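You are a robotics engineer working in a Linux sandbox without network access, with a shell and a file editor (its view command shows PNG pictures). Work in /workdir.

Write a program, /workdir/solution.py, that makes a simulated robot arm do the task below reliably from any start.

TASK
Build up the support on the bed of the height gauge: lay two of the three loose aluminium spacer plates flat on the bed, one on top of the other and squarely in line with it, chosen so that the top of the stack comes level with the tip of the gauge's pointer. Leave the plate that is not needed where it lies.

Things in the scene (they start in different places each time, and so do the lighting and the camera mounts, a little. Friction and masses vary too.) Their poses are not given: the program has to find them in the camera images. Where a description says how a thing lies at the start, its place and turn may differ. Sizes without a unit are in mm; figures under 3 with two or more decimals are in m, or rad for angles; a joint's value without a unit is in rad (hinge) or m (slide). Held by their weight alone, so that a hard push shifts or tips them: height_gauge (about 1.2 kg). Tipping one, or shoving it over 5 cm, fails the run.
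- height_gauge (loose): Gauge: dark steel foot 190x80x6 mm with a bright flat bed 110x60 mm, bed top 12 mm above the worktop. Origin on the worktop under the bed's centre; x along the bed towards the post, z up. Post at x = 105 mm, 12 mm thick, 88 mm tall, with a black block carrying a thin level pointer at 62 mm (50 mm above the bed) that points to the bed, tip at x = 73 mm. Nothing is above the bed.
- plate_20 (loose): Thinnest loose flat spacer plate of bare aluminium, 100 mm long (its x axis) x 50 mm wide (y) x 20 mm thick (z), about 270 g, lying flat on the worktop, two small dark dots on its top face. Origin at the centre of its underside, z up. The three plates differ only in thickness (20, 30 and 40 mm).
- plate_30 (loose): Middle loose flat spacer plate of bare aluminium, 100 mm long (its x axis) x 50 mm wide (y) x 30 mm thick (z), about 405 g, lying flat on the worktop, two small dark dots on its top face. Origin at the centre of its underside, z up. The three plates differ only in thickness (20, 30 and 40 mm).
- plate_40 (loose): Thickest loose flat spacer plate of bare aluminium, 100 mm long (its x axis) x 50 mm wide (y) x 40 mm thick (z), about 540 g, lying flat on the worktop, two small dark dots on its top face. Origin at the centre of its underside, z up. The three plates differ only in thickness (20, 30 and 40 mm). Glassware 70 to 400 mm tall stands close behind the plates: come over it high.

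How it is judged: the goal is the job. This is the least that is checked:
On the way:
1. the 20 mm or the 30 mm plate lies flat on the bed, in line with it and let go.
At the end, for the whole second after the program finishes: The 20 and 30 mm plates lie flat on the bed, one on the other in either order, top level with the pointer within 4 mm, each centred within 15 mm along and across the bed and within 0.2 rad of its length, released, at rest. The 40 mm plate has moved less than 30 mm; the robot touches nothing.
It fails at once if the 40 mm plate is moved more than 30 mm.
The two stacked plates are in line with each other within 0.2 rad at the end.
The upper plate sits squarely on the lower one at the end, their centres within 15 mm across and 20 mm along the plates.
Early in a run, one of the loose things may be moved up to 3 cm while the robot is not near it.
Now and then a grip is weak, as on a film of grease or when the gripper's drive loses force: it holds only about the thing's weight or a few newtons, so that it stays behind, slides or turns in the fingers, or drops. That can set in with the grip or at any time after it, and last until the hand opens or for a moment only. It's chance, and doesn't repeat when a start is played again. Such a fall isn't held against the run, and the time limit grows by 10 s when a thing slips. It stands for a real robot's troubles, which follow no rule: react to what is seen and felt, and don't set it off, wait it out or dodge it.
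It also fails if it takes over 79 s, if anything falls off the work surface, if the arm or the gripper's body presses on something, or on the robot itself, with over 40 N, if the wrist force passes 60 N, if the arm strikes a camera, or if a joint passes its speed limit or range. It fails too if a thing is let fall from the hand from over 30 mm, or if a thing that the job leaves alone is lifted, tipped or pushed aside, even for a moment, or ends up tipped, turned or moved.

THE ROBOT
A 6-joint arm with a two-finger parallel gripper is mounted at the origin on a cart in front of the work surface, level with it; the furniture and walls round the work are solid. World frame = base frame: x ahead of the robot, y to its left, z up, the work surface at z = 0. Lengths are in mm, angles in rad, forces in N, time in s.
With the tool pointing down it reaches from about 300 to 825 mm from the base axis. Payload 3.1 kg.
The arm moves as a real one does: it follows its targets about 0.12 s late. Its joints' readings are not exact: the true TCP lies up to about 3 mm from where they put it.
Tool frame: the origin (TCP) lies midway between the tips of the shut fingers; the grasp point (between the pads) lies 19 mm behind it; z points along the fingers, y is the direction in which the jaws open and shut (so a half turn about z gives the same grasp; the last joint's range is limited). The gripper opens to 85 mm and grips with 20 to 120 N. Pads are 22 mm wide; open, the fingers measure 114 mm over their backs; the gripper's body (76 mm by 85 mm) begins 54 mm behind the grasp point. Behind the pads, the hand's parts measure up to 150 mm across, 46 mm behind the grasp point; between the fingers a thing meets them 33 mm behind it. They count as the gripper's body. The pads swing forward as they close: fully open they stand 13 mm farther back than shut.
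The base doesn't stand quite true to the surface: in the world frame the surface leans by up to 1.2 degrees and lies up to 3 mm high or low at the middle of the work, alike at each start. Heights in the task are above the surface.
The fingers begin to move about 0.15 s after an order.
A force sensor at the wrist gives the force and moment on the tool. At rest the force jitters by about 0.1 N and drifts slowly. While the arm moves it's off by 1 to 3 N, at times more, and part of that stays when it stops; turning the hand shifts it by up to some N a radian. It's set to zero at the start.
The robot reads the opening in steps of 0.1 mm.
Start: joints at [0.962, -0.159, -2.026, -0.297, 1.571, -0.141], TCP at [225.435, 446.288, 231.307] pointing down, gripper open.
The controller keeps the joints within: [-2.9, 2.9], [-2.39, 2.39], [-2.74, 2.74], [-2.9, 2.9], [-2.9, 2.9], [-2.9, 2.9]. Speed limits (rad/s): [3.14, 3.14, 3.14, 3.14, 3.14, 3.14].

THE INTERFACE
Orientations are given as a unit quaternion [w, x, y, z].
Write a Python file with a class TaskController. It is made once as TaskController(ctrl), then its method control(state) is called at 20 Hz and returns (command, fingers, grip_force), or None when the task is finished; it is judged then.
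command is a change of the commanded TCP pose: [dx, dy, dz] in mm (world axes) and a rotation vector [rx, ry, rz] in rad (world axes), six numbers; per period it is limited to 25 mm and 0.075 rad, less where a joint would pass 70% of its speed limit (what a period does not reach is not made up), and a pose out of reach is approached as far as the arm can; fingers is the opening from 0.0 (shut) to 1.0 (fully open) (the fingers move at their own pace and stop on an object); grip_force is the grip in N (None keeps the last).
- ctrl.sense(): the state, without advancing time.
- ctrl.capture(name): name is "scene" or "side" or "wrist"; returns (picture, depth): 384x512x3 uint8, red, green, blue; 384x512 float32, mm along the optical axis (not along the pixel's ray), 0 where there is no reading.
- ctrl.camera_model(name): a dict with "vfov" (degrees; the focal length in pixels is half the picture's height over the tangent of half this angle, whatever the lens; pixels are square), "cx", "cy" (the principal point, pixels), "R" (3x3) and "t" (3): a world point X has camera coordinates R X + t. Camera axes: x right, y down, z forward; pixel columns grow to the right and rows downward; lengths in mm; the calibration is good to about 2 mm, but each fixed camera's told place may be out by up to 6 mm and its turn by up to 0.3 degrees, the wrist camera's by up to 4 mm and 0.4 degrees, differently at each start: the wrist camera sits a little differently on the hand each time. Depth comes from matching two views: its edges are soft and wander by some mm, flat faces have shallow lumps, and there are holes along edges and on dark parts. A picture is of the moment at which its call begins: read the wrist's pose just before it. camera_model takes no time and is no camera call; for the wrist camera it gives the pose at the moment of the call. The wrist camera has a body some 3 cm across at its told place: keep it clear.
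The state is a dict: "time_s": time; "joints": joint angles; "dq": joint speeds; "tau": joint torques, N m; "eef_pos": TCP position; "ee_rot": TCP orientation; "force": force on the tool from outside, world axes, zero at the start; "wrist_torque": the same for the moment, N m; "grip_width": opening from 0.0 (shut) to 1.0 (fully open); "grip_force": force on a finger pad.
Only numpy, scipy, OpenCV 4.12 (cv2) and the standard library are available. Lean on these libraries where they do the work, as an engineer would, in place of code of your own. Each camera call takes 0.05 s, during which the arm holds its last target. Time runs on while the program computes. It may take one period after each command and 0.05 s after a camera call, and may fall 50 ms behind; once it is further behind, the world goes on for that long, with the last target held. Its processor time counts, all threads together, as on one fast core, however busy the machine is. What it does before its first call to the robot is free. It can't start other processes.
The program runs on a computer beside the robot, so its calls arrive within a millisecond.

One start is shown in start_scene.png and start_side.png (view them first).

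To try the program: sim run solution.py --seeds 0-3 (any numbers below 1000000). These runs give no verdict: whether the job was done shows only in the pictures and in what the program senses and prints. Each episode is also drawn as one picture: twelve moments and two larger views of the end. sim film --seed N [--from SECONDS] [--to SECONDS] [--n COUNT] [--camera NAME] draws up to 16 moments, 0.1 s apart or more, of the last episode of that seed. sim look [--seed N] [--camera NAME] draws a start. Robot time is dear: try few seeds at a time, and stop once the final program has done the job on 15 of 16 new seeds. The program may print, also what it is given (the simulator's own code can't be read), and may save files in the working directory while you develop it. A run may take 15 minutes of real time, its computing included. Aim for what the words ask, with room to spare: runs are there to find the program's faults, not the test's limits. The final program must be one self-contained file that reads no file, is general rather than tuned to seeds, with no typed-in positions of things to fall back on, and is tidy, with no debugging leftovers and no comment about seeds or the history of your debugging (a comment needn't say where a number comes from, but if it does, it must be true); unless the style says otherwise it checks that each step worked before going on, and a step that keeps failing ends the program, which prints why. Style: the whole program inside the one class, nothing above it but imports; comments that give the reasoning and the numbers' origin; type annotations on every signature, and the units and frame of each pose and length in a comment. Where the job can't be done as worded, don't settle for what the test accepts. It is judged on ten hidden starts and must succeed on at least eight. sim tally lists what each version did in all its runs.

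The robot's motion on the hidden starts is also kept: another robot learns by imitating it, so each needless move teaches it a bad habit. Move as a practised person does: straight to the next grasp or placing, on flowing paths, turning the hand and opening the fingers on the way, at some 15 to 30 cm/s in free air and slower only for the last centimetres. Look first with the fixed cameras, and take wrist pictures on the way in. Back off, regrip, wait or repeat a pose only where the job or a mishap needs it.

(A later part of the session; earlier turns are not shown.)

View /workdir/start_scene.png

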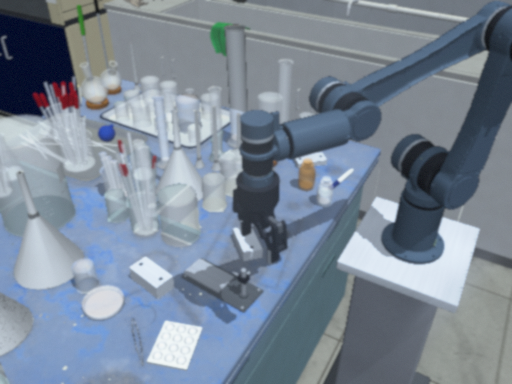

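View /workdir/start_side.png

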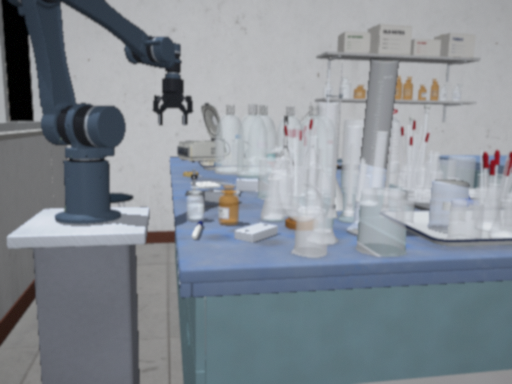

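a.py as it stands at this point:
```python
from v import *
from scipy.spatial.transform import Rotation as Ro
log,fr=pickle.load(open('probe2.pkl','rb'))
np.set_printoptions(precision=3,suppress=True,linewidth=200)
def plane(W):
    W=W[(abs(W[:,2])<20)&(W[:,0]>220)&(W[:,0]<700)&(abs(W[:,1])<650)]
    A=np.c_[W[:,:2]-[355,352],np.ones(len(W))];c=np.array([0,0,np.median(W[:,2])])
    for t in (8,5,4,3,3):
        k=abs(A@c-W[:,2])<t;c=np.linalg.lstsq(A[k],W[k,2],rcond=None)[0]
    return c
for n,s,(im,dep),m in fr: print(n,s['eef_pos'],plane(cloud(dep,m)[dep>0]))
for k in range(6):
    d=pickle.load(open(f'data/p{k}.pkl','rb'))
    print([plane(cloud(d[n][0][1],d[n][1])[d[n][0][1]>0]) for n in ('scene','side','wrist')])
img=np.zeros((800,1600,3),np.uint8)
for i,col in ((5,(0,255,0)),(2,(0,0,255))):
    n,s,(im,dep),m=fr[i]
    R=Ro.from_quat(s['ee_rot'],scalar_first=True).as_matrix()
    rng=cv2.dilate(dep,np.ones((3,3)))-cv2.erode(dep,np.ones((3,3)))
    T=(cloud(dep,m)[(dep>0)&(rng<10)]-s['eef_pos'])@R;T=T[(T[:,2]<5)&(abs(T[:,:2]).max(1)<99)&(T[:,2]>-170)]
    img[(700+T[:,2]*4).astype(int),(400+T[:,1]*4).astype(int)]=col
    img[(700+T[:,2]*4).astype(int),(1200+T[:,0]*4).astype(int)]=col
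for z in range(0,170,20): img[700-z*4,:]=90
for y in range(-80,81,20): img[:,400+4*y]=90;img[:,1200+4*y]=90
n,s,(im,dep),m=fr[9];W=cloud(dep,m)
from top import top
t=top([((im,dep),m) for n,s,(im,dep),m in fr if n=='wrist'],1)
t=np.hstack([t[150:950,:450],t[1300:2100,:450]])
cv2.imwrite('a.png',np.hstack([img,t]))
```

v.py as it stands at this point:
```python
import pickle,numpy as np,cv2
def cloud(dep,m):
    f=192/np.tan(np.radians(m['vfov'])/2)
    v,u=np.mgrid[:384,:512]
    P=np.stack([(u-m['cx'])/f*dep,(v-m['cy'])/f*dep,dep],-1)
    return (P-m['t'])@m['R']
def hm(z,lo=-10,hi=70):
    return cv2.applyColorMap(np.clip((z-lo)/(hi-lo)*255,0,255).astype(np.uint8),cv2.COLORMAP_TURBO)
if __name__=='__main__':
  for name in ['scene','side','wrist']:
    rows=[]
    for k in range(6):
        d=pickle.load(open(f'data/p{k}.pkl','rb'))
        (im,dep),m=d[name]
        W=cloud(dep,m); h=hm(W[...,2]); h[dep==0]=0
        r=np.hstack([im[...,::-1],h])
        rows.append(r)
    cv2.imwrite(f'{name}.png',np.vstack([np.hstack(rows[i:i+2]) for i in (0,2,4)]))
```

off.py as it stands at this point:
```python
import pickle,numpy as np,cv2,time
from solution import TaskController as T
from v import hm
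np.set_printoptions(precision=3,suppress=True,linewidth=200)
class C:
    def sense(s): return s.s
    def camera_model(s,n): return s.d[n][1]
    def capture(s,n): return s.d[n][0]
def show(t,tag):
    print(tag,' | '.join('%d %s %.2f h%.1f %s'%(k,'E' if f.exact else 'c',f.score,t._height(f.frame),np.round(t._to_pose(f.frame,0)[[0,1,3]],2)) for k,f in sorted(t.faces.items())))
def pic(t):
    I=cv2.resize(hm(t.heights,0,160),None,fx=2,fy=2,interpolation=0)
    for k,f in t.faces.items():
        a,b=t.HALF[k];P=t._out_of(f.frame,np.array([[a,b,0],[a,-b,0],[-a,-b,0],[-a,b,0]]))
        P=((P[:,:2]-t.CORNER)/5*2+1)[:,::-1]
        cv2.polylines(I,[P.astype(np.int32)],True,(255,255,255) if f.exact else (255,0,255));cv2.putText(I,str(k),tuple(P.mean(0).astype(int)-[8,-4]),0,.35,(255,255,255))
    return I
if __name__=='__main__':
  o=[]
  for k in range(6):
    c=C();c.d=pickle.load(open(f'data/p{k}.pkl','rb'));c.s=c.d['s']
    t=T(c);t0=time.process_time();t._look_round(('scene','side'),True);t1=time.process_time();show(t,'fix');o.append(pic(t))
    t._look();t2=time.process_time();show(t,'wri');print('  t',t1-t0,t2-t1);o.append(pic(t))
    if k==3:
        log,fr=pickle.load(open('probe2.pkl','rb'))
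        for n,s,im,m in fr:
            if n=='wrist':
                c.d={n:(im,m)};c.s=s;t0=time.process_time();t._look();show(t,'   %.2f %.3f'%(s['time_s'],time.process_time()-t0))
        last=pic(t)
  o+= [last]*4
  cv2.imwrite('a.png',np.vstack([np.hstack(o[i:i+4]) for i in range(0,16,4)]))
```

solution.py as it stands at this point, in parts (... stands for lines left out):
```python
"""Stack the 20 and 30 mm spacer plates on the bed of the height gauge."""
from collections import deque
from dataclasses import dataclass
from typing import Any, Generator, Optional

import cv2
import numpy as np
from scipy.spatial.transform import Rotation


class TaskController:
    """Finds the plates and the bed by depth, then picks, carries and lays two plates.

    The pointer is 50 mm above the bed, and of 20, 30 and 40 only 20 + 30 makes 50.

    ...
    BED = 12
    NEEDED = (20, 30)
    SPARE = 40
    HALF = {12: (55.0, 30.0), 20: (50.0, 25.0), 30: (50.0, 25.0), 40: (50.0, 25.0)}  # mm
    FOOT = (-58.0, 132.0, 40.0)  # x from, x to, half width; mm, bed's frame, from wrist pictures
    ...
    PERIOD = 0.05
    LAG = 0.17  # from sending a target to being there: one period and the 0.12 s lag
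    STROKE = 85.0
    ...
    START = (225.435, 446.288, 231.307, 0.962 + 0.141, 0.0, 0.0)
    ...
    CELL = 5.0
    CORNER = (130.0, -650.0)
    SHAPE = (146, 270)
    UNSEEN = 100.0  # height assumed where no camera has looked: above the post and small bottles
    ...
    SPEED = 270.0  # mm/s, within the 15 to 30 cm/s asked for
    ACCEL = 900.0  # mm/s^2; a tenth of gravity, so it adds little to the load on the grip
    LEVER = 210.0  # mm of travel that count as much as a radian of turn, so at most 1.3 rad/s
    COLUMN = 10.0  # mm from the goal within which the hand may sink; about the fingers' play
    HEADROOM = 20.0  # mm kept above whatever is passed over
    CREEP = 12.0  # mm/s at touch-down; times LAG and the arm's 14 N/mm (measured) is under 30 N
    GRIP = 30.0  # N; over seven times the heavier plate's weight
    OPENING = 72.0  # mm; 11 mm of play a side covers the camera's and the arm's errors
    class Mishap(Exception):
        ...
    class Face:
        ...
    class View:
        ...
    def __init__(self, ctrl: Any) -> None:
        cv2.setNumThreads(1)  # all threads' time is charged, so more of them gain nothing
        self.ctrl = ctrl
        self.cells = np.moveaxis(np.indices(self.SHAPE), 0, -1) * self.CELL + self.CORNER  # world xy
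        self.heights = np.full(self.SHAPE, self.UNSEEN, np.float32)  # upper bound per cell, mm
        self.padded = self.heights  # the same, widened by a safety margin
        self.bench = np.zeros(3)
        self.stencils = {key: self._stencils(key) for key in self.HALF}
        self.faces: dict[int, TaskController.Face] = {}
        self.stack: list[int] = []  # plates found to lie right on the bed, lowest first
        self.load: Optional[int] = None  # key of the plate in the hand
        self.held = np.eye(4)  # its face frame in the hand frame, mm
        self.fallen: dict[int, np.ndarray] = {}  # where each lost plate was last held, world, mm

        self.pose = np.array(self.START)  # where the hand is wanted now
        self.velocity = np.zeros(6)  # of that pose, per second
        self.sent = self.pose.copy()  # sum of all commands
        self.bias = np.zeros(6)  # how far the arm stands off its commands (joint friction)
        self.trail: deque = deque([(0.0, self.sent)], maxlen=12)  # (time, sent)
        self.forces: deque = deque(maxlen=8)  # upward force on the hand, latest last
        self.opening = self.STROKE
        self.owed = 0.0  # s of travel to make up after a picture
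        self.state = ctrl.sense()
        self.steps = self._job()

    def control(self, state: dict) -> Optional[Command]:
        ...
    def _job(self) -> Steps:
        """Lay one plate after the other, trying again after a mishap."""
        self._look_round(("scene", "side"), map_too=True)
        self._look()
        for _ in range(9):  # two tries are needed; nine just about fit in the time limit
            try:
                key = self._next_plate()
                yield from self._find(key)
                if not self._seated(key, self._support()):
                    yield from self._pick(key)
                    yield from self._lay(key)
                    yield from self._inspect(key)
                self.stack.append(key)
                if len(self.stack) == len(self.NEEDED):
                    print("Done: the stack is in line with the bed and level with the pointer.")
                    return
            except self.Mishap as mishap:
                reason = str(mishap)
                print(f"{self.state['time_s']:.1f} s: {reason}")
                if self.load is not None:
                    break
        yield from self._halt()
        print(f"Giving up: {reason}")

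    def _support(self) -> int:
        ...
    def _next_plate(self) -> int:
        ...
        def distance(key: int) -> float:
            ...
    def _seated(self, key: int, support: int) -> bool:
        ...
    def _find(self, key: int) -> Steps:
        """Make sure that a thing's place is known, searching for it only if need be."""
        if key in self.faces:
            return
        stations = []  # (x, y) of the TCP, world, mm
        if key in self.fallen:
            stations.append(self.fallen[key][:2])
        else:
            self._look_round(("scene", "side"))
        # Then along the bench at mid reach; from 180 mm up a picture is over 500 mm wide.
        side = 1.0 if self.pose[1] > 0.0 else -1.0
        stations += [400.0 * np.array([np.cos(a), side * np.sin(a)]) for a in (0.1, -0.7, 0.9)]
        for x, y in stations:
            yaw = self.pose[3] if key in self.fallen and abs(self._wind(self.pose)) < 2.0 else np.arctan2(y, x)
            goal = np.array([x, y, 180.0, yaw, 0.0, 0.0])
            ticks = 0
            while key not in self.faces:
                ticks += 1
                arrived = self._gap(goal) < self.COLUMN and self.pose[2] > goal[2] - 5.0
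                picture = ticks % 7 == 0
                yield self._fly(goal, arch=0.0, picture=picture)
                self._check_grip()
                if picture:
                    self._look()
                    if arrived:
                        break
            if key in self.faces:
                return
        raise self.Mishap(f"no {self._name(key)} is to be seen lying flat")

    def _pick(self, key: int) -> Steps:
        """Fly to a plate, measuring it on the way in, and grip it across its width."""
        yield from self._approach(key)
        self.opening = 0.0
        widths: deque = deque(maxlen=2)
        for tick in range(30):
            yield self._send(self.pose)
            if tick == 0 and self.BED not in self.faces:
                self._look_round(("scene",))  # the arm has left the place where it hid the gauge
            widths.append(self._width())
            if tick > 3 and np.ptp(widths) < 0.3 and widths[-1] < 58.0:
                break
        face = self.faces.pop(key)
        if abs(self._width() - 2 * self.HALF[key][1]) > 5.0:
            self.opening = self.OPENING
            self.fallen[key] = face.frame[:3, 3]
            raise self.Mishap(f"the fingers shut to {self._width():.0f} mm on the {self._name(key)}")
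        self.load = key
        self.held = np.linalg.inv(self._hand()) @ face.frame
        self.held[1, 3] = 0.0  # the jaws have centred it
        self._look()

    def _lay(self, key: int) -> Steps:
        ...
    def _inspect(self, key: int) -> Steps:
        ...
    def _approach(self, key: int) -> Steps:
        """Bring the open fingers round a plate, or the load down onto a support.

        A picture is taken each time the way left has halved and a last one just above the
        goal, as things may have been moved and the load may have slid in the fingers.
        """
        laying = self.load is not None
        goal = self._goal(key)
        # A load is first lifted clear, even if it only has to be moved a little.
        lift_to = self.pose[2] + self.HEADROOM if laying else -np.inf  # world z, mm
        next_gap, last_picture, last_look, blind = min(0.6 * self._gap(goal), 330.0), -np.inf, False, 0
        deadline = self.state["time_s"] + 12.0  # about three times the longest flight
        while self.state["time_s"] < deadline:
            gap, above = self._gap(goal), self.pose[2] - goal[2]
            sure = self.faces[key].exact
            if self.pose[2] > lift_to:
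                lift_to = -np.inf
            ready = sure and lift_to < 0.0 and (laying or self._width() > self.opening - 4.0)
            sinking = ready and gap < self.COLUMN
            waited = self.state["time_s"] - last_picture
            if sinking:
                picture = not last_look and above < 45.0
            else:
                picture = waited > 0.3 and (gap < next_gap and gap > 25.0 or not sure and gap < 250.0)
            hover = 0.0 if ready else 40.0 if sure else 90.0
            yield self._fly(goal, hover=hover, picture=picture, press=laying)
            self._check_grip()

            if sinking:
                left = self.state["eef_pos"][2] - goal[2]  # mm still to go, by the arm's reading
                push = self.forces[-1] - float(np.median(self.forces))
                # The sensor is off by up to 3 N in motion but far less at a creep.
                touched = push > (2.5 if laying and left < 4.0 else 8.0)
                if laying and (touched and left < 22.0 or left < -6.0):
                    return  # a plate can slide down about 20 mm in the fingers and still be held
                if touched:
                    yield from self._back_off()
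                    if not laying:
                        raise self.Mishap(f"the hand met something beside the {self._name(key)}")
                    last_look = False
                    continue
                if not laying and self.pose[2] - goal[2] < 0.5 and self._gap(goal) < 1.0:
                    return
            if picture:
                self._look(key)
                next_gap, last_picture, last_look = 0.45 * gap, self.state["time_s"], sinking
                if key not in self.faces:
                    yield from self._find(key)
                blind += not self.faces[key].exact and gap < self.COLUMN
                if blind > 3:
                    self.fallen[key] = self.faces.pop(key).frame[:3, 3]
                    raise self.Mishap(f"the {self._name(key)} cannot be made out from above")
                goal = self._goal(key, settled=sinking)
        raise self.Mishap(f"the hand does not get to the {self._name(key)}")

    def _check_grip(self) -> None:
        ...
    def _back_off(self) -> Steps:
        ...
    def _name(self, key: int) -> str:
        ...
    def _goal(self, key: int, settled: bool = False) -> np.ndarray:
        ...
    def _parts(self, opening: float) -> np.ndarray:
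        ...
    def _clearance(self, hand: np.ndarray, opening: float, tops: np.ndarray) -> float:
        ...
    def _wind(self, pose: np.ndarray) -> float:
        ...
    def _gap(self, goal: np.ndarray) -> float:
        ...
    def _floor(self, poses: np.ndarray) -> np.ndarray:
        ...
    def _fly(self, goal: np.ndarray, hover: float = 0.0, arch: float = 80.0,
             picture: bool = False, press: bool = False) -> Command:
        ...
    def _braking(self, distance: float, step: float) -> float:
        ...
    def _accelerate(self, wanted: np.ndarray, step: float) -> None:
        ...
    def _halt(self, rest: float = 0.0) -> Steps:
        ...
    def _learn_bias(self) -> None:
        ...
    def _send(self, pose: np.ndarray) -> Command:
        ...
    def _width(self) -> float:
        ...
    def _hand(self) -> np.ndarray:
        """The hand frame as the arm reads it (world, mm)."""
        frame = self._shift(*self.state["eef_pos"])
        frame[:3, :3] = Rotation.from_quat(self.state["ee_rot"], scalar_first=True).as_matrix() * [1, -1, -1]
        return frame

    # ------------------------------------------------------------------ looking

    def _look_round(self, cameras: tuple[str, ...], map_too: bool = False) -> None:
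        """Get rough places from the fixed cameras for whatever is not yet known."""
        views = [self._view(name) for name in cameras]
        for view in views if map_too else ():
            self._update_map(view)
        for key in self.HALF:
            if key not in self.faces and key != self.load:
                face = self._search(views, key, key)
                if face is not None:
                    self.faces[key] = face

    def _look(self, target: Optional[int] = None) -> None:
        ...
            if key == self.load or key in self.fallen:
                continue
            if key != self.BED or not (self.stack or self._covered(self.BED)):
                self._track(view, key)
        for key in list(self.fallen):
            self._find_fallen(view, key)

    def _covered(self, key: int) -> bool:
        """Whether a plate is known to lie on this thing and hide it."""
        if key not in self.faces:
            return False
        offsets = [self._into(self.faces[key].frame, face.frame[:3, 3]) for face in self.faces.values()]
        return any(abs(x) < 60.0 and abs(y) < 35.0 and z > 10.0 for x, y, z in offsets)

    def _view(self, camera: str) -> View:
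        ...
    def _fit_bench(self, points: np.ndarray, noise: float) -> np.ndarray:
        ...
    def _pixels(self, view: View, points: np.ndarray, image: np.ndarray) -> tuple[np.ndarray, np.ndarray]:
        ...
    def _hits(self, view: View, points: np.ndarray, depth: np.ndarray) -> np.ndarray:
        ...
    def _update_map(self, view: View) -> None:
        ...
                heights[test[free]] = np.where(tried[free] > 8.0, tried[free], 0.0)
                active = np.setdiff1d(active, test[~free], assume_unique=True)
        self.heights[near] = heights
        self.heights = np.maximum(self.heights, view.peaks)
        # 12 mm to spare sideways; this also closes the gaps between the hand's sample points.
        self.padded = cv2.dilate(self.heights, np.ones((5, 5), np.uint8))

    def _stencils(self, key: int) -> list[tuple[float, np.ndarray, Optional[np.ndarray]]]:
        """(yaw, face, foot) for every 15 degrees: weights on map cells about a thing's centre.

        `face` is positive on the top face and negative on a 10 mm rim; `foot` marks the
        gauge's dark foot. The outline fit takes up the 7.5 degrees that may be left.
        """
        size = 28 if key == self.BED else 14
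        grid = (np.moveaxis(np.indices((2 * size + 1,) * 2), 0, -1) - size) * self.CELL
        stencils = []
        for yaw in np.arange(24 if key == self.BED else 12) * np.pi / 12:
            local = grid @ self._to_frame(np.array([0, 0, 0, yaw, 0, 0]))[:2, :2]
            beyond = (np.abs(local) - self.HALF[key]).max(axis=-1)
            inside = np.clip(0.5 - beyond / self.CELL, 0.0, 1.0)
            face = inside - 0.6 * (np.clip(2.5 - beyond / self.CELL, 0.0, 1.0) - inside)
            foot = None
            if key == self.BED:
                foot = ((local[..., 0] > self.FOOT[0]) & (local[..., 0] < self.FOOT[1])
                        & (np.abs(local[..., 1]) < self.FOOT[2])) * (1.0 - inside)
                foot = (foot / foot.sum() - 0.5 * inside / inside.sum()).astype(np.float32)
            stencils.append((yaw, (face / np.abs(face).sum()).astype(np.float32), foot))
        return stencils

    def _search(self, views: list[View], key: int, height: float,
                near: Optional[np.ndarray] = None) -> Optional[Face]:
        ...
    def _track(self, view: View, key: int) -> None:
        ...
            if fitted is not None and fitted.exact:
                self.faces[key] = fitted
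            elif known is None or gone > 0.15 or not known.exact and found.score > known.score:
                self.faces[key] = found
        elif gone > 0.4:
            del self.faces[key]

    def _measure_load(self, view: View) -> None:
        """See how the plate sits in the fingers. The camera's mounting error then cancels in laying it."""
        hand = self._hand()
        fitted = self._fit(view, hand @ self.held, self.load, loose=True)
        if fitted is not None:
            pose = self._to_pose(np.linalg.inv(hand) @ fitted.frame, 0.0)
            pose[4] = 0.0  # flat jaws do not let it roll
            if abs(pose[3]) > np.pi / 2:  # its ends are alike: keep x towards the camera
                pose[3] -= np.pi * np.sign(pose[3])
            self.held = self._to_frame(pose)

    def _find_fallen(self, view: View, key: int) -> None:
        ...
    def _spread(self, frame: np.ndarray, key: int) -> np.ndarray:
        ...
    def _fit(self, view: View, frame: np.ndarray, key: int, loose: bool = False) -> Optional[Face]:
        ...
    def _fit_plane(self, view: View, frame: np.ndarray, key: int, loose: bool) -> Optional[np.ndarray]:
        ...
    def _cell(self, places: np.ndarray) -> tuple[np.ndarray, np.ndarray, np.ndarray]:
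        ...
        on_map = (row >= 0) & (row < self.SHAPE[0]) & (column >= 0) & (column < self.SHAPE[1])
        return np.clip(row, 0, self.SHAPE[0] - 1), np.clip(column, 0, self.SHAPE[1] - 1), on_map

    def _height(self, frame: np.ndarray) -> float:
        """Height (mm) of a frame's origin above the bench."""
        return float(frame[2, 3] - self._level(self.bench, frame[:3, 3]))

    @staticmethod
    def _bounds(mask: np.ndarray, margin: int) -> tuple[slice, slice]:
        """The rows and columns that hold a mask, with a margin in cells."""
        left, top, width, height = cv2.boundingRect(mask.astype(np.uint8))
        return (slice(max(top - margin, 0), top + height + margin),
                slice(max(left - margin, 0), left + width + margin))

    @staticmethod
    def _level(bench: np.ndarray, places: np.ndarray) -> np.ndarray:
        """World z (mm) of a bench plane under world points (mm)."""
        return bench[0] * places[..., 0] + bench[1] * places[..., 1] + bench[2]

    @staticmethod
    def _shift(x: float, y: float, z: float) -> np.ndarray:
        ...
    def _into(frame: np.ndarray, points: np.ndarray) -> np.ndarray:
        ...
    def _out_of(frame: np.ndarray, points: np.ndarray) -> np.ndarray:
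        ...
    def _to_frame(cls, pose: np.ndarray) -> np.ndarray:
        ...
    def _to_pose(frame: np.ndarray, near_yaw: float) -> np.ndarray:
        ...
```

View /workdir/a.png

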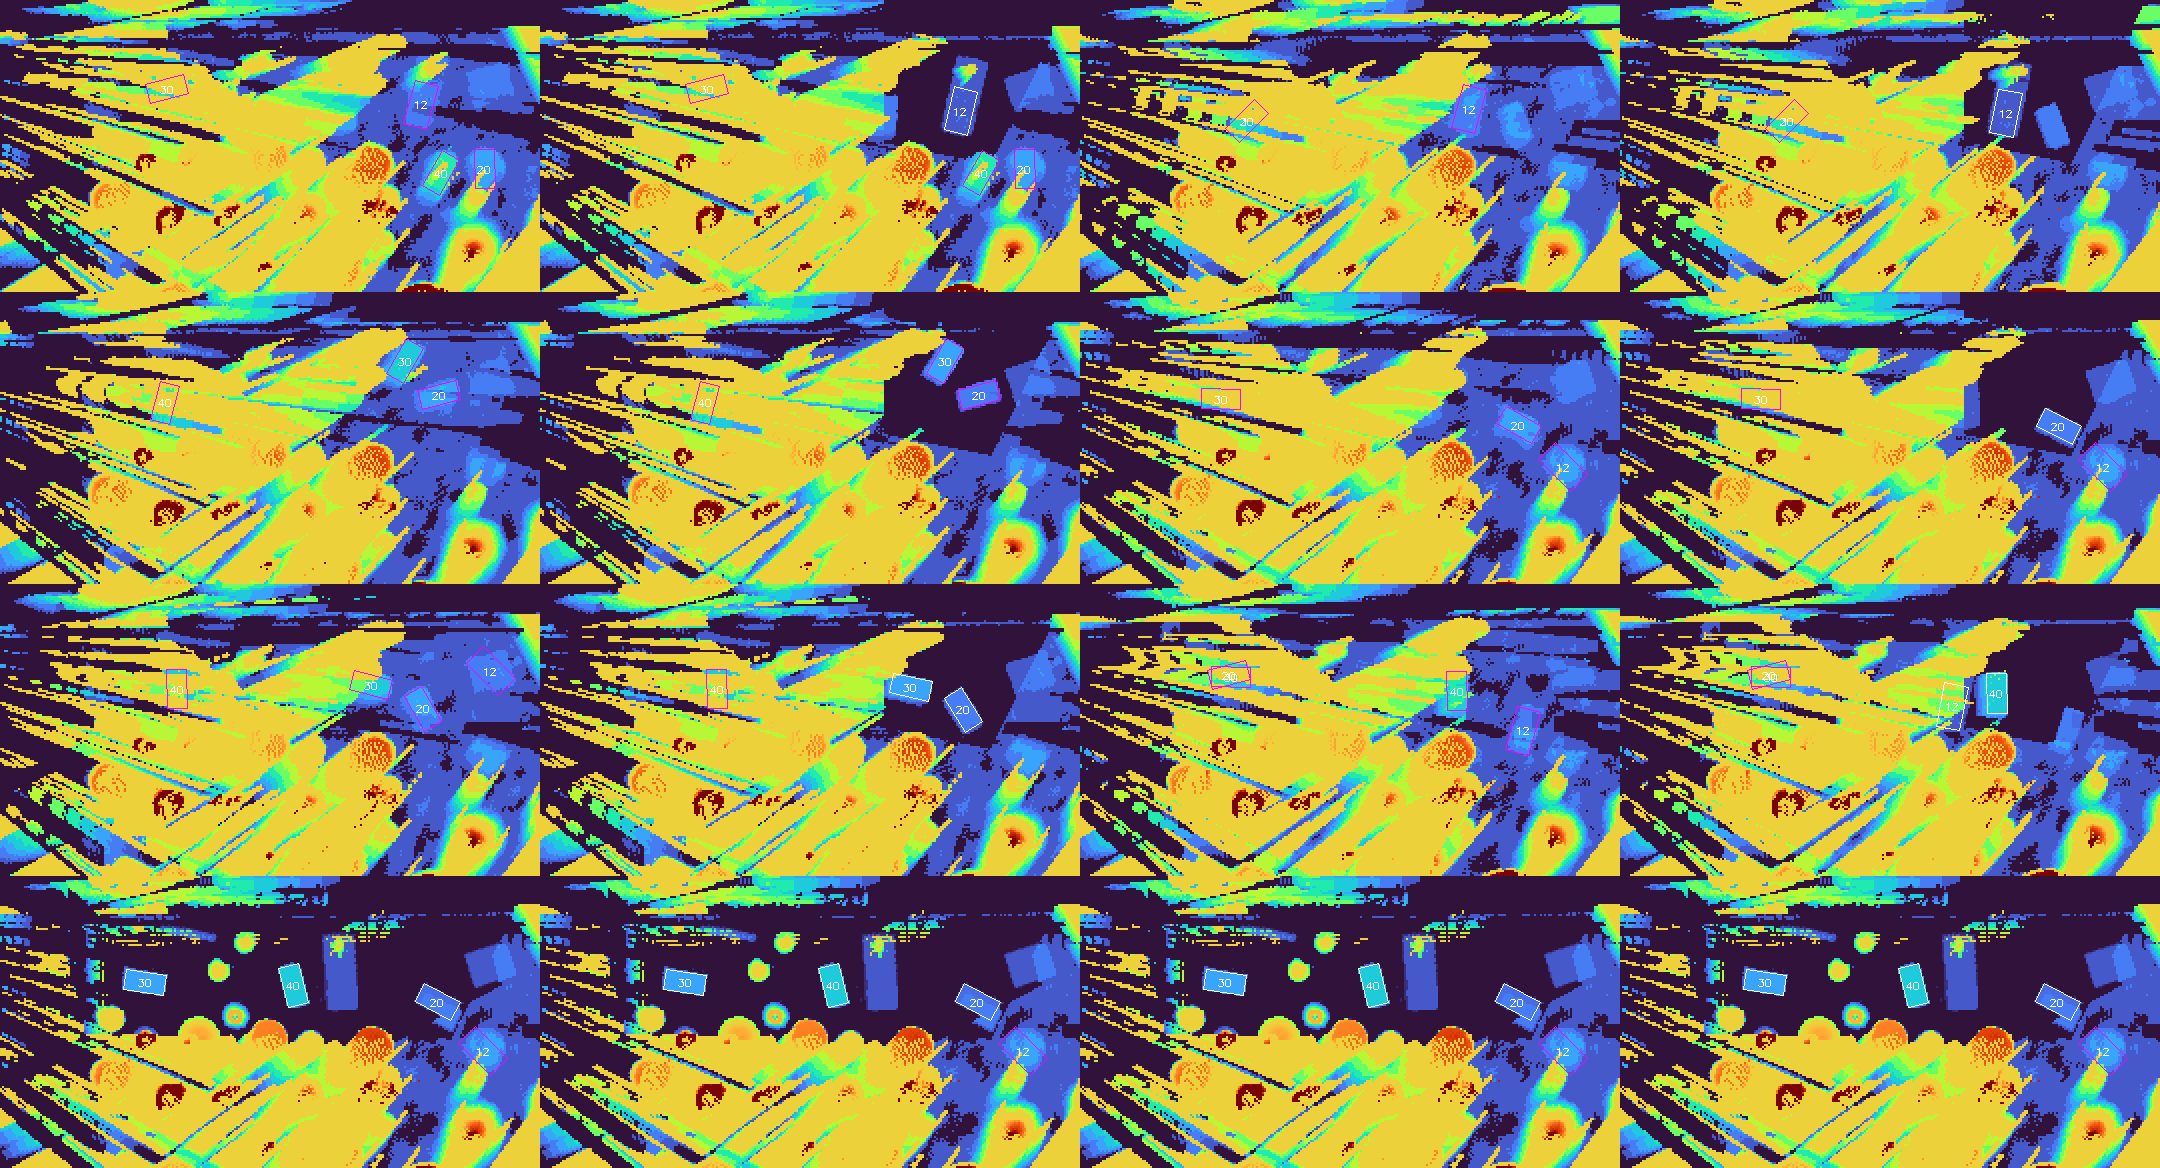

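```bash
cd /workdir; cat > ed.py <<'E'
import re
s=open('solution.py').read()
def block(a,b,new):
    global s
    i=s.index(a);j=s.index(b,i);s=s[:i]+new+s[j:]
def rep(a,b):
    global s
    assert s.count(a)==1,(a,s.count(a));s=s.replace(a,b)
def save(): open('solution.py','w').write(s)
E
cat > e1.py <<'E'
import ed
from ed import block,rep
block("    def _look_round(","    def _covered(",'''    def _look_round(self, views: list[View]) -> None:
        """Get rough places from fixed cameras' pictures for whatever is not yet known."""
        found = {key: self._search(views, key, key) for key in self.HALF
                 if key not in self.faces and key != self.load and key not in self.fallen}
        # These cameras may take one plate for two thicknesses: the best match claims it.
        for key in sorted(found, key=lambda k: -found[k].score if found[k] else 0.0):
            face = found[key]
            if face is not None and any(np.linalg.norm((other.frame - face.frame)[:2, 3]) < 50.0
                                        for other in self.faces.values()):
                face = self._search(views, key, key)
            if face is not None:
                self.faces[key] = face

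    def _look(self, target: Optional[int] = None) -> None:
        """Take a wrist picture and bring the load, the things and the map up to date."""
        view = self._view("wrist")
        self.bench = view.bench
        self._update_map(view)
        if self.load is not None:
            self._measure_load(view)
        for key in sorted(self.HALF, key=lambda k: k != target):
            if key != self.load and key not in self.fallen and not self._covered(key):
                self._track(view, key)
        for key in list(self.fallen):
            self._find_fallen(view, key)

''')
rep('''        self._look_round(("scene", "side"), map_too=True)
        self._look()
''','''        fixed = [self._view("scene"), self._view("side")]
        for view in fixed:
            self._update_map(view)
        self._look()
        self._look_round(fixed)
''')
rep('self._look_round(("scene", "side"))','self._look_round([self._view("scene"), self._view("side")])')
rep('''            if tick == 0 and self.BED not in self.faces:
                self._look_round(("scene",))  # the arm has left the place where it hid the gauge
''','''            if tick == 0 and any(k not in self.faces for k in (self.BED, *self.NEEDED)):
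                self._look_round([self._view("scene")])  # the arm now hides other things than before
''')
block("    def _stencils(","    def _measure_load(",'''    def _stencils(self, key: int) -> tuple[np.ndarray, np.ndarray, np.ndarray, np.ndarray]:
        """Yaws 15 degrees apart, and for each the weights of the map cells about a thing's centre.

        The weights pick out its top face, a rim 12 mm wide round that, and the gauge's
        foot. The outline fit takes up the 7.5 degrees that may be left.
        """
        size = 28 if key == self.BED else 14
        grid = (np.indices((2 * size + 1,) * 2).reshape(2, -1).T - size) * self.CELL
        yaws = np.arange(24 if key == self.BED else 12) * np.pi / 12
        x = grid @ [np.cos(yaws), np.sin(yaws)]
        y = grid @ [-np.sin(yaws), np.cos(yaws)]
        beyond = np.maximum(np.abs(x) - self.HALF[key][0], np.abs(y) - self.HALF[key][1])
        foot = (beyond > 2.0) & (x > self.FOOT[0]) & (x < self.FOOT[1]) & (np.abs(y) < self.FOOT[2])
        masks = np.clip(-beyond / self.CELL, 0.0, 1.0), (beyond > 3.0) & (beyond < 15.0), foot
        return yaws, *((mask / mask.sum(axis=0)).astype(np.float32) for mask in masks)

    def _search(self, views: list[View], key: int, height: float,
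                near: Optional[np.ndarray] = None) -> Optional[Face]:
        """Find a level face of a thing's size at a height (mm), to some mm and degrees.

        Each map cell is looked at at that height. A surface there speaks for the face,
        seeing through it speaks against, and being hidden says nothing, so a thing that is
        partly hidden is still found. `near` (world xy, mm) confines the search.
        """
        cut = self._around(views[0].eye, 380.0 if views[0].wrist else 2000.0)
        cells = self.cells[cut]
        surface, empty, dark = np.zeros((3, *cells.shape[:2]), np.float32)
        for view in views:
            points = np.dstack([cells, self._level(view.bench, cells) + height])
            hits = self._hits(view, points, view.outside)
            off = np.nan_to_num(hits[..., 2] - self._level(view.bench, hits) - height, nan=1e3)
            band = 3.0 if view.wrist else 4.0  # about half of what the faces' heights differ by
            # A wall passes through every height below its top, but is no face.
            wall = cv2.dilate(view.peaks[cut], np.ones((3, 3), np.uint8)) > height + 16.0
            match = np.clip(2.0 - np.abs(off) / band, 0.0, 1.0)
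            surface = np.maximum(surface, match * ~wall)
            empty = np.maximum(empty, np.where(off < 0.0, 1.0 - match, match * wall))
            low = np.abs(off) < 16.0
            if key == self.BED and low.any():
                grey = self._pixels(view, points - [0.0, 0.0, 6.0], view.grey)[0]
                dark += low * np.clip(5.0 * (0.9 - grey / np.median(grey[low])), -0.5, 1.0) / len(views)
        surface[self.heights[cut] < height - 6.0] = 0.0  # the wrist camera has seen through it
        for other, face in self.faces.items():  # a plate on the bed is as high as a thicker one
            if other != key and (not views[0].wrist or face.exact and abs(self._height(face.frame) - height) < 6.0):
                local = (cells - face.frame[:2, 3]) @ face.frame[:2, :2]
                surface[(np.abs(local) < np.add(self.HALF[other], 8.0)).all(axis=-1)] = 0.0

        # Possible centres: within reach, with a fair patch of surface about them.
        reach = np.linalg.norm(cells, axis=-1)
        likely = cv2.blur(surface, (9, 9)) * ((reach > 280.0) & (reach < 825.0))
        away = np.zeros_like(reach) if near is None else np.linalg.norm(cells - near, axis=-1)
        likely[away > 55.0] = 0.0  # things are moved by 30 mm at most
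        if key == self.BED:  # the bed is too low to stand out by depth alone
            likely *= cv2.blur(np.maximum(dark, 0.0), (41, 41)) > 0.02
        spots = np.nonzero(likely > max(0.3, np.partition(likely.ravel(), -900)[-900]))
        if not len(spots[0]):
            return None
        yaws, top, rim, foot = self.stencils[key]
        side = int(np.sqrt(len(top)))

        def patches(image: np.ndarray) -> np.ndarray:
            windows = sliding_window_view(np.pad(image.astype(np.float32), side // 2), (side, side))
            return windows[spots].reshape(-1, side * side)

        # The face must be there, and must end where it should.
        scores = 0.8 * patches(surface - empty) @ top + patches(0.2 * empty - 0.9 * surface) @ rim
        if key == self.BED:
            scores = np.minimum(0.6 * scores + 0.4 * patches(dark) @ (foot - 0.5 * top), scores + 0.2)
        scores -= 0.001 * away[spots][:, None]  # of equal matches, the least moved
        spot, turn = np.unravel_index(scores.argmax(), scores.shape)
        if scores[spot, turn] < 0.33:
            return None
        place, bench = cells[spots][spot], self.bench
        pose = np.array([*place, self._level(bench, place) + height, yaws[turn], bench[1], -bench[0]])
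        return self.Face(self._to_frame(pose), float(scores[spot, turn]))

    def _track(self, view: View, key: int) -> None:
        """Bring a thing's face up to date from a wrist picture."""
        known = self.faces.get(key)
        gone = 0.0  # share of its face that the camera sees straight through
        height, near = float(key), None
        if known is not None:
            rise = self._into(known.frame, self._hits(view, self._spread(known.frame, key), view.depth))[..., 2]
            gone, there = np.mean(rise < -6.0), np.mean(np.abs(rise) <= 6.0)
            fitted = self._fit(view, known.frame, key) if gone < 0.08 and there > 0.1 else None
            if fitted is not None and (fitted.exact or known.exact):
                self.faces[key] = self.Face(fitted.frame, 1.0, True)
                return
            if known.exact:
                if gone < 0.03:
                    return  # out of sight, or too little of it in sight to say more
                height, near = self._height(known.frame), known.frame[:2, 3]
        found = self._search([view], key, height, near)
        if found is not None:
            fitted = self._fit(view, found.frame, key)
            if fitted is not None and fitted.exact:
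                self.faces[key] = fitted
            elif known is None or gone > 0.15 or not known.exact and (fitted or found.score > known.score):
                self.faces[key] = self.Face((fitted or found).frame, found.score)
        elif gone > 0.4:
            del self.faces[key]

''')
block("    @staticmethod\n    def _bounds","    @staticmethod\n    def _level",'''    def _around(self, place: np.ndarray, distance: float) -> tuple[slice, slice]:
        """The map's rows and columns within a distance (mm) of a world place (mm), or of the map's edge."""
        row, column, _ = self._cell(place)
        span = int(distance / self.CELL)
        return slice(max(row - span, 0), row + span), slice(max(column - span, 0), column + span)

''')
rep("import numpy as np\n","import numpy as np\nfrom numpy.lib.stride_tricks import sliding_window_view\n")
ed.save()
E
python3 e1.py; cat > off.py <<'E'
import pickle,numpy as np,cv2,time
from solution import TaskController as T
from v import hm
np.set_printoptions(precision=3,suppress=True,linewidth=200)
class C:
    def sense(s): return s.s
    def camera_model(s,n): return s.d[n][1]
    def capture(s,n): return s.d[n][0]
def show(t,tag):
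    print(tag,' | '.join('%d %s %.2f h%.1f %s'%(k,'E' if f.exact else 'c',f.score,t._height(f.frame),np.round(t._to_pose(f.frame,0)[[0,1,3]],2)) for k,f in sorted(t.faces.items())))
def pic(t):
    I=cv2.resize(hm(t.heights,0,160),None,fx=2,fy=2,interpolation=0)
    for k,f in t.faces.items():
        a,b=t.HALF[k];P=t._out_of(f.frame,np.array([[a,b,0],[a,-b,0],[-a,-b,0],[-a,b,0]]))
        P=((P[:,:2]-t.CORNER)/5*2+1)[:,::-1]
        cv2.polylines(I,[P.astype(np.int32)],True,(255,255,255) if f.exact else (255,0,255));cv2.putText(I,str(k),tuple(P.mean(0).astype(int)-[8,-4]),0,.35,(255,255,255))
    return I
if __name__=='__main__':
  o=[]
  for k in range(6):
    c=C();c.d=pickle.load(open(f'data/p{k}.pkl','rb'));c.s=c.d['s']
    t=T(c);t0=time.process_time();fx=[t._view('scene'),t._view('side')];[t._update_map(v) for v in fx];t1=time.process_time()
    t._look();t2=time.process_time();show(t,'wri');t._look_round(fx);print('  t',t1-t0,t2-t1,time.process_time()-t2);show(t,'fix')
    keep=t.faces;t.faces={};t._look_round(fx);show(t,'   only');t.faces=keep
    if k==3:
        log,fr=pickle.load(open('probe2.pkl','rb'))
        for n,s,im,m in fr:
            if n=='wrist':
                c.d={n:(im,m)};c.s=s;t0=time.process_time();t._look();show(t,'   %.2f %.3f'%(s['time_s'],time.process_time()-t0))
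E
OMP_NUM_THREADS=1 python3 off.py
```

```text
wri 12 E 1.00 h11.9 [405.01 399.84   2.91] | 20 E 1.00 h20.0 [417.35 212.35  -0.09]
  t 0.05512046000000004 0.13175009599999998 0.03345355299999997
fix 12 E 1.00 h11.9 [405.01 399.84   2.91] | 20 E 1.00 h20.0 [417.35 212.35  -0.09] | 30 c 0.60 h30.0 [ 350.   -240.      1.83] | 40 c 0.59 h40.0 [555.   455.     2.88]
   only 12 c 0.49 h12.0 [390.   400.     2.88] | 20 c 0.59 h20.0 [550. 560.   0.] | 30 c 0.60 h30.0 [ 350.   -240.      1.83] | 40 c 0.59 h40.0 [555.   455.     2.88]
wri 12 E 1.00 h11.9 [410.21 313.24   2.95] | 20 E 1.00 h19.9 [442.18 429.59   0.35] | 40 c 0.37 h39.8 [421.41 120.42   0.35]
  t 0.06611906599999995 0.15241074799999987 0.023186267000000038
fix 12 E 1.00 h11.9 [410.21 313.24   2.95] | 20 E 1.00 h19.9 [442.18 429.59   0.35] | 30 c 0.64 h30.0 [ 430.   -235.      2.36] | 40 c 0.37 h39.8 [421.41 120.42   0.35]
   only 12 c 0.66 h12.0 [405.   315.     2.88] | 20 c 0.64 h20.0 [ 430.   -240.      2.36]
wri 12 c 0.39 h11.9 [422.05 125.97  -2.9 ] | 20 E 1.00 h19.9 [382.79 445.17   1.84] | 30 E 1.00 h30.0 [300.5  362.07   2.58]
  t 0.087437824 0.09340311500000009 0.01947668299999994
fix 12 c 0.39 h11.9 [422.05 125.97  -2.9 ] | 20 E 1.00 h19.9 [382.79 445.17   1.84] | 30 E 1.00 h30.0 [300.5  362.07   2.58] | 40 c 0.49 h40.0 [ 405.   -250.      2.88]
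   only 20 c 0.63 h20.0 [385.   445.     1.83] | 30 c 0.82 h30.0 [300.   360.     2.62] | 40 c 0.49 h40.0 [ 405.   -250.      2.88]
wri 12 E 1.00 h12.0 [411.35 205.09  -3.09] | 20 E 1.00 h20.0 [464.13 445.04   1.11]
  t 0.0556607870000001 0.061831564999999866 0.0341769970000001
fix 12 E 1.00 h12.0 [411.35 205.09  -3.09] | 20 E 1.00 h20.0 [464.13 445.04   1.11] | 30 c 0.74 h30.0 [ 395.   -305.      1.57]
   only 20 c 0.86 h20.0 [460.   445.     1.05] | 30 c 0.74 h30.0 [ 395.   -305.      1.57]
   0.50 0.035 12 E 1.00 h12.0 [410.78 204.95  -3.09] | 20 E 1.00 h20.1 [464.75 445.93   1.1 ] | 30 c 0.74 h30.0 [ 395.   -305.      1.57]
   1.05 0.031 12 E 1.00 h12.0 [410.11 203.58  -3.08] | 20 E 1.00 h20.3 [464.15 443.3    1.08] | 30 c 0.74 h30.1 [ 395.   -305.      1.57]
   1.60 0.033 12 E 1.00 h12.0 [410.34 202.77  -3.08] | 20 E 1.00 h19.7 [462.69 442.44   1.1 ] | 30 c 0.74 h30.2 [ 395.   -305.      1.57]
   5.45 0.048 12 E 1.00 h11.9 [410.32 202.78  -3.09] | 20 E 1.00 h20.1 [443.36 442.84   1.11] | 30 c 0.74 h30.3 [ 395.   -305.      1.57] | 40 E 1.00 h40.1 [405.97  84.55   0.23]
   5.80 0.037 12 E 1.00 h11.9 [410.78 202.6   -3.08] | 20 E 1.00 h20.0 [443.28 442.83   1.11] | 30 c 0.74 h30.2 [ 395.   -305.      1.57] | 40 E 1.00 h40.1 [407.25  84.9    0.24]
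   6.15 0.038 12 E 1.00 h12.0 [409.89 202.72  -3.09] | 20 E 1.00 h20.1 [443.14 442.43   1.11] | 30 c 0.74 h29.9 [ 395.   -305.      1.57] | 40 E 1.00 h40.1 [406.52  84.05   0.24]
   6.50 0.038 12 E 1.00 h12.0 [409.52 202.59  -3.08] | 20 E 1.00 h20.0 [443.26 442.07   1.09] | 30 c 0.74 h29.4 [ 395.   -305.      1.57] | 40 E 1.00 h40.1 [405.51  84.1    0.24]
   6.85 0.038 12 E 1.00 h12.0 [408.82 201.87  -3.08] | 20 E 1.00 h19.8 [443.17 441.85   1.06] | 30 c 0.74 h28.8 [ 395.   -305.      1.57] | 40 E 1.00 h40.1 [404.77  83.56   0.25]
   7.20 0.031 12 E 1.00 h12.0 [407.11 201.    -3.09] | 20 E 1.00 h19.9 [443.17 441.85   1.06] | 30 c 0.74 h28.3 [ 395.   -305.      1.57] | 40 E 1.00 h40.1 [404.09  82.78   0.24]
   7.55 0.036 12 E 1.00 h12.0 [406.2  201.36  -3.08] | 20 E 1.00 h20.2 [443.17 441.85   1.06] | 30 E 1.00 h30.1 [ 396.79 -287.97    1.41] | 40 E 1.00 h40.1 [403.05  81.27   0.24]
   7.90 0.028 12 E 1.00 h12.3 [406.2  201.36  -3.08] | 20 E 1.00 h20.6 [443.17 441.85   1.06] | 30 E 1.00 h30.1 [ 395.54 -288.09    1.41] | 40 E 1.00 h40.1 [401.91  81.41   0.25]
   8.25 0.023 12 E 1.00 h12.5 [406.2  201.36  -3.08] | 20 E 1.00 h21.0 [443.17 441.85   1.06] | 30 E 1.00 h30.1 [ 395.02 -288.56    1.42] | 40 E 1.00 h40.3 [401.91  81.41   0.25]
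   8.60 0.019 12 E 1.00 h12.8 [406.2  201.36  -3.08] | 20 E 1.00 h21.2 [443.17 441.85   1.06] | 30 E 1.00 h30.1 [ 394.43 -288.84    1.41] | 40 E 1.00 h40.5 [401.91  81.41   0.25]
   8.95 0.021 12 E 1.00 h12.8 [406.2  201.36  -3.08] | 20 E 1.00 h21.3 [443.17 441.85   1.06] | 30 E 1.00 h30.1 [ 394.2  -288.76    1.42] | 40 E 1.00 h40.6 [401.91  81.41   0.25]
   9.50 0.022 12 E 1.00 h12.9 [406.2  201.36  -3.08] | 20 E 1.00 h21.4 [443.17 441.85   1.06] | 30 E 1.00 h30.1 [ 393.92 -289.4     1.43] | 40 E 1.00 h40.7 [401.91  81.41   0.25]
wri 12 c 0.36 h12.0 [355.   550.    -2.88] | 20 E 1.00 h20.1 [442.41 406.87   0.55] | 30 E 1.00 h30.1 [385.55 274.16   1.36]
  t 0.04254299099999992 0.04297669500000012 0.01250599699999988
fix 12 c 0.36 h12.0 [355.   550.    -2.88] | 20 E 1.00 h20.1 [442.41 406.87   0.55] | 30 E 1.00 h30.1 [385.55 274.16   1.36]
   only 12 c 0.34 h12.0 [350.   575.    -2.36] | 20 c 0.65 h20.0 [440.   405.     0.52] | 30 c 0.75 h30.0 [380.   275.     1.31]
wri 12 E 1.00 h11.8 [434.55 178.04   2.94] | 20 E 1.00 h19.9 [491.59 470.69   2.86] | 40 E 1.00 h39.9 [401.   289.44   0.04]
  t 0.041832279999999944 0.050808631999999854 0.012844284000000261
fix 12 E 1.00 h11.8 [434.55 178.04   2.94] | 20 E 1.00 h19.9 [491.59 470.69   2.86] | 30 c 0.77 h30.0 [ 355.   -275.      1.83] | 40 E 1.00 h39.9 [401.   289.44   0.04]
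   only 30 c 0.77 h30.0 [ 355.   -275.      1.83] | 40 c 0.52 h40.0 [395. 290.   0.]
```

```bash
cd /workdir; cat > e2.py <<'E'
import ed
from ed import block,rep
block("    def _track(","    def _measure_load(",'''    def _track(self, view: View, key: int) -> None:
        """Bring a thing's face up to date from a wrist picture."""
        known = self.faces.get(key)
        gone = seen = 0.0  # shares of its face that the camera sees through, and sees at all
        height, near = float(key), None
        if known is not None:
            rise = self._into(known.frame, self._hits(view, self._spread(known.frame, key), view.depth))[..., 2]
            gone, seen = np.mean(rise < -6.0), np.mean(rise < 25.0)
            fitted = self._fit(view, known.frame, key) if gone < 0.08 and seen > 0.1 else None
            if fitted is not None and (fitted.exact or known.exact):
                self.faces[key] = self.Face(fitted.frame, 1.0, True)
                return
            if known.exact and gone < 0.03:
                return  # out of sight, or too little of it in sight to say more
            if known.exact or abs(self._height(known.frame) - key) > 8.0:
                height, near = self._height(known.frame), known.frame[:2, 3]
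        found = self._search([view], key, height, near)
        fitted = found and self._fit(view, found.frame, key)
        if fitted:
            self.faces[key] = fitted
        elif found and known and gone > 0.1 and np.linalg.norm((found.frame - known.frame)[:2, 3]) < 55.0:
            self.faces[key] = found
        elif gone > 0.4 or seen > 0.97 and not known.exact:
            self._forget(key)

    def _forget(self, key: int) -> None:
        """Drop a face that did not stand a closer look, so that the fixed cameras do not offer it again."""
        self.decoys.append((key, self.faces.pop(key).frame[:2, 3]))

''')
rep('''        self.fallen: dict''','''        self.decoys: list[tuple[int, np.ndarray]] = []  # (key, world xy in mm) of false sightings
        self.fallen: dict''')
rep('''        if key == self.BED:  # the bed is too low''','''        for other, place in () if views[0].wrist else self.decoys:
            if other == key:
                likely[np.linalg.norm(cells - place, axis=-1) < 40.0] = 0.0
        if key == self.BED:  # the bed is too low''')
rep("if scores[spot, turn] < 0.33:","if scores[spot, turn] < (0.25 if views[0].wrist else 0.42):  # the outline fit checks the former")
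rep('''                    self.fallen[key] = self.faces.pop(key).frame[:3, 3]
''','''                    self._forget(key)
''')
rep('''        fitted = self._fit(view, hand @ self.held''','''        fitted = self._fit(view, hand @ self.held''')
ed.save()
E
python3 e2.py; OMP_NUM_THREADS=1 python3 off.py | grep -v '^   [0-9o]'
cat > wrap.txt <<'E'

import pickle, time, os
_Base = TaskController
class _Rec:
    def __init__(s,c): s.c=c; s.fr=[]
    def sense(s): s.last=s.c.sense(); return s.last
    def camera_model(s,n): s.m=s.c.camera_model(n); return s.m
    def capture(s,n):
        r=s.c.capture(n); s.fr.append((n,s.last,r,s.m)); return r
class TaskController(_Base):
    def __init__(self,ctrl):
        self.rec=_Rec(ctrl); self.log=[]; self.ev=[]
        super().__init__(self.rec)
    def _look(self,target=None):
        t0=time.process_time(); super()._look(target)
        self.ev.append('%.2f look(%s) %.0fms @%s '%(self.state['time_s'],target,1e3*(time.process_time()-t0),np.round(self.state['eef_pos']))+' | '.join('%d%s h%.1f %s'%(k,'E' if f.exact else 'c',self._height(f.frame),np.round(self._to_pose(f.frame,0)[[0,1,3]],2).tolist()) for k,f in sorted(self.faces.items()))+(' held %s'%np.round(self._to_pose(self.held,0),2).tolist() if self.load else ''))
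    def _goal(self,key,settled=False):
        g=super()._goal(key,settled)
        self.ev.append('     goal %s room %.1f open %.0f pen %.1f'%(np.round(g,2).tolist(),self.room,self.option[1],self.option[2]))
        if settled: self.rooms=getattr(self,'rooms',[])+[(key,round(self.room),round(self.option[2]))]
        return g
    def _seated(self,key,support):
        r=super()._seated(key,support)
        if key in self.faces and support in self.faces:
            o=self._to_pose(np.linalg.inv(self.faces[support].frame)@self.faces[key].frame,0); o[3]=(o[3]+1.5708)%3.1416-1.5708
            if abs(o[:2]).max()<40: print('  seated',key,support,r,np.round(o,2).tolist())
        return r
    def control(self,s):
        try: c=super().control(s)
        except Exception:
            import traceback; print(traceback.format_exc()); c=None
        self.log.append((s,self.pose.copy(),self.bias.copy(),c))
        if c is None:
            n='r%d'%(time.time_ns()//1000%10**7)
            print('log',n,getattr(self,'rooms',''))
            pickle.dump((self.log,self.rec.fr,self.ev,self.heights),open('/workdir/data/%s.pkl'%n,'wb'))
        return c
E
cat > ev.py <<'E'
import pickle,sys,numpy as np
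np.set_printoptions(precision=1,suppress=True,linewidth=200)
log,fr,ev,H=pickle.load(open('data/%s.pkl'%sys.argv[1],'rb'))
if len(sys.argv)==2: print('\n'.join(ev))
else:
  p=None
  for s,q,b,c in log:
    v=0 if p is None else np.linalg.norm(s['eef_pos']-p['eef_pos'])/(s['time_s']-p['time_s']);p=s
    if float(sys.argv[2])<=s['time_s']<=float(sys.argv[3]): print('%.2f'%s['time_s'],q[:3],'%.2f'%q[3],s['eef_pos'],'v%3.0f'%v,'b',b[:2],'F',s['force'],'w%.1f %.0f'%(s['grip_width']*85,s['grip_force']))
E
cat solution.py wrap.txt > dev.py; sim run dev.py --seeds 3
```

```text
wri 12 E 1.00 h11.9 [405.01 399.84   2.91] | 20 E 1.00 h20.0 [417.35 212.35  -0.09]
  t 0.05066211399999998 0.168792732 0.04521062500000006
fix 12 E 1.00 h11.9 [405.01 399.84   2.91] | 20 E 1.00 h20.0 [417.35 212.35  -0.09] | 30 c 0.60 h30.0 [ 350.   -240.      1.83] | 40 c 0.59 h40.0 [555.   455.     2.88]
wri 12 E 1.00 h11.9 [410.21 313.24   2.95] | 20 E 1.00 h19.9 [442.18 429.59   0.35] | 40 c 1.00 h39.8 [421.41 120.42   0.35]
  t 0.056445539999999905 0.09043602400000017 0.01581465999999998
fix 12 E 1.00 h11.9 [410.21 313.24   2.95] | 20 E 1.00 h19.9 [442.18 429.59   0.35] | 30 c 0.64 h30.0 [ 430.   -235.      2.36] | 40 c 1.00 h39.8 [421.41 120.42   0.35]
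wri 12 c 1.00 h11.9 [422.05 125.97  -2.9 ] | 20 E 1.00 h19.9 [382.79 445.17   1.84] | 30 E 1.00 h30.0 [300.5  362.07   2.58]
  t 0.06612806999999998 0.10936035300000002 0.014781359999999966
fix 12 c 1.00 h11.9 [422.05 125.97  -2.9 ] | 20 E 1.00 h19.9 [382.79 445.17   1.84] | 30 E 1.00 h30.0 [300.5  362.07   2.58] | 40 c 0.49 h40.0 [ 405.   -250.      2.88]
wri 12 E 1.00 h12.0 [411.35 205.09  -3.09] | 20 E 1.00 h20.0 [464.13 445.04   1.11]
  t 0.05853152100000014 0.04106774400000002 0.022316373
fix 12 E 1.00 h12.0 [411.35 205.09  -3.09] | 20 E 1.00 h20.0 [464.13 445.04   1.11] | 30 c 0.74 h30.0 [ 395.   -305.      1.57]
wri 20 E 1.00 h20.1 [442.41 406.87   0.55] | 30 E 1.00 h30.1 [385.55 274.16   1.36]
  t 0.03596895600000005 0.04300441399999988 0.07818027399999972
fix 20 E 1.00 h20.1 [442.41 406.87   0.55] | 30 E 1.00 h30.1 [385.55 274.16   1.36]
wri 12 E 1.00 h11.8 [434.55 178.04   2.94] | 20 E 1.00 h19.9 [491.59 470.69   2.86] | 40 E 1.00 h39.9 [401.   289.44   0.04]
  t 0.0403060449999999 0.05917434999999971 0.014850138000000346
fix 12 E 1.00 h11.8 [434.55 178.04   2.94] | 20 E 1.00 h19.9 [491.59 470.69   2.86] | 30 c 0.77 h30.0 [ 355.   -275.      1.83] | 40 E 1.00 h39.9 [401.   289.44   0.04]
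seed 3: ran (14.92 s, 0.07 s of it while the program computed)
  peaks (forces smoothed over 0.04 s; joint_speed as a share of its limit): {'wrist_N': 7.25, 'joint_speed': 0.53}
  printed:
      seated 20 12 True [-0.8, 1.6, 18.67, -0.0, -0.0, 0.0]
      seated 20 12 True [-0.8, 1.6, 18.67, -0.0, -0.0, 0.0]
      seated 30 20 True [3.73, -2.53, 29.82, 0.0, 0.0, -0.0]
    Done: the stack is in line with the bed and level with the pointer.
    log r2458582 [(20, 11, 0), (12, -18, 0), (30, -20, 9), (20, 14, 0)]
seed 3 drawn, picture: /workdir/pics/film_8_3.png
1 run
```

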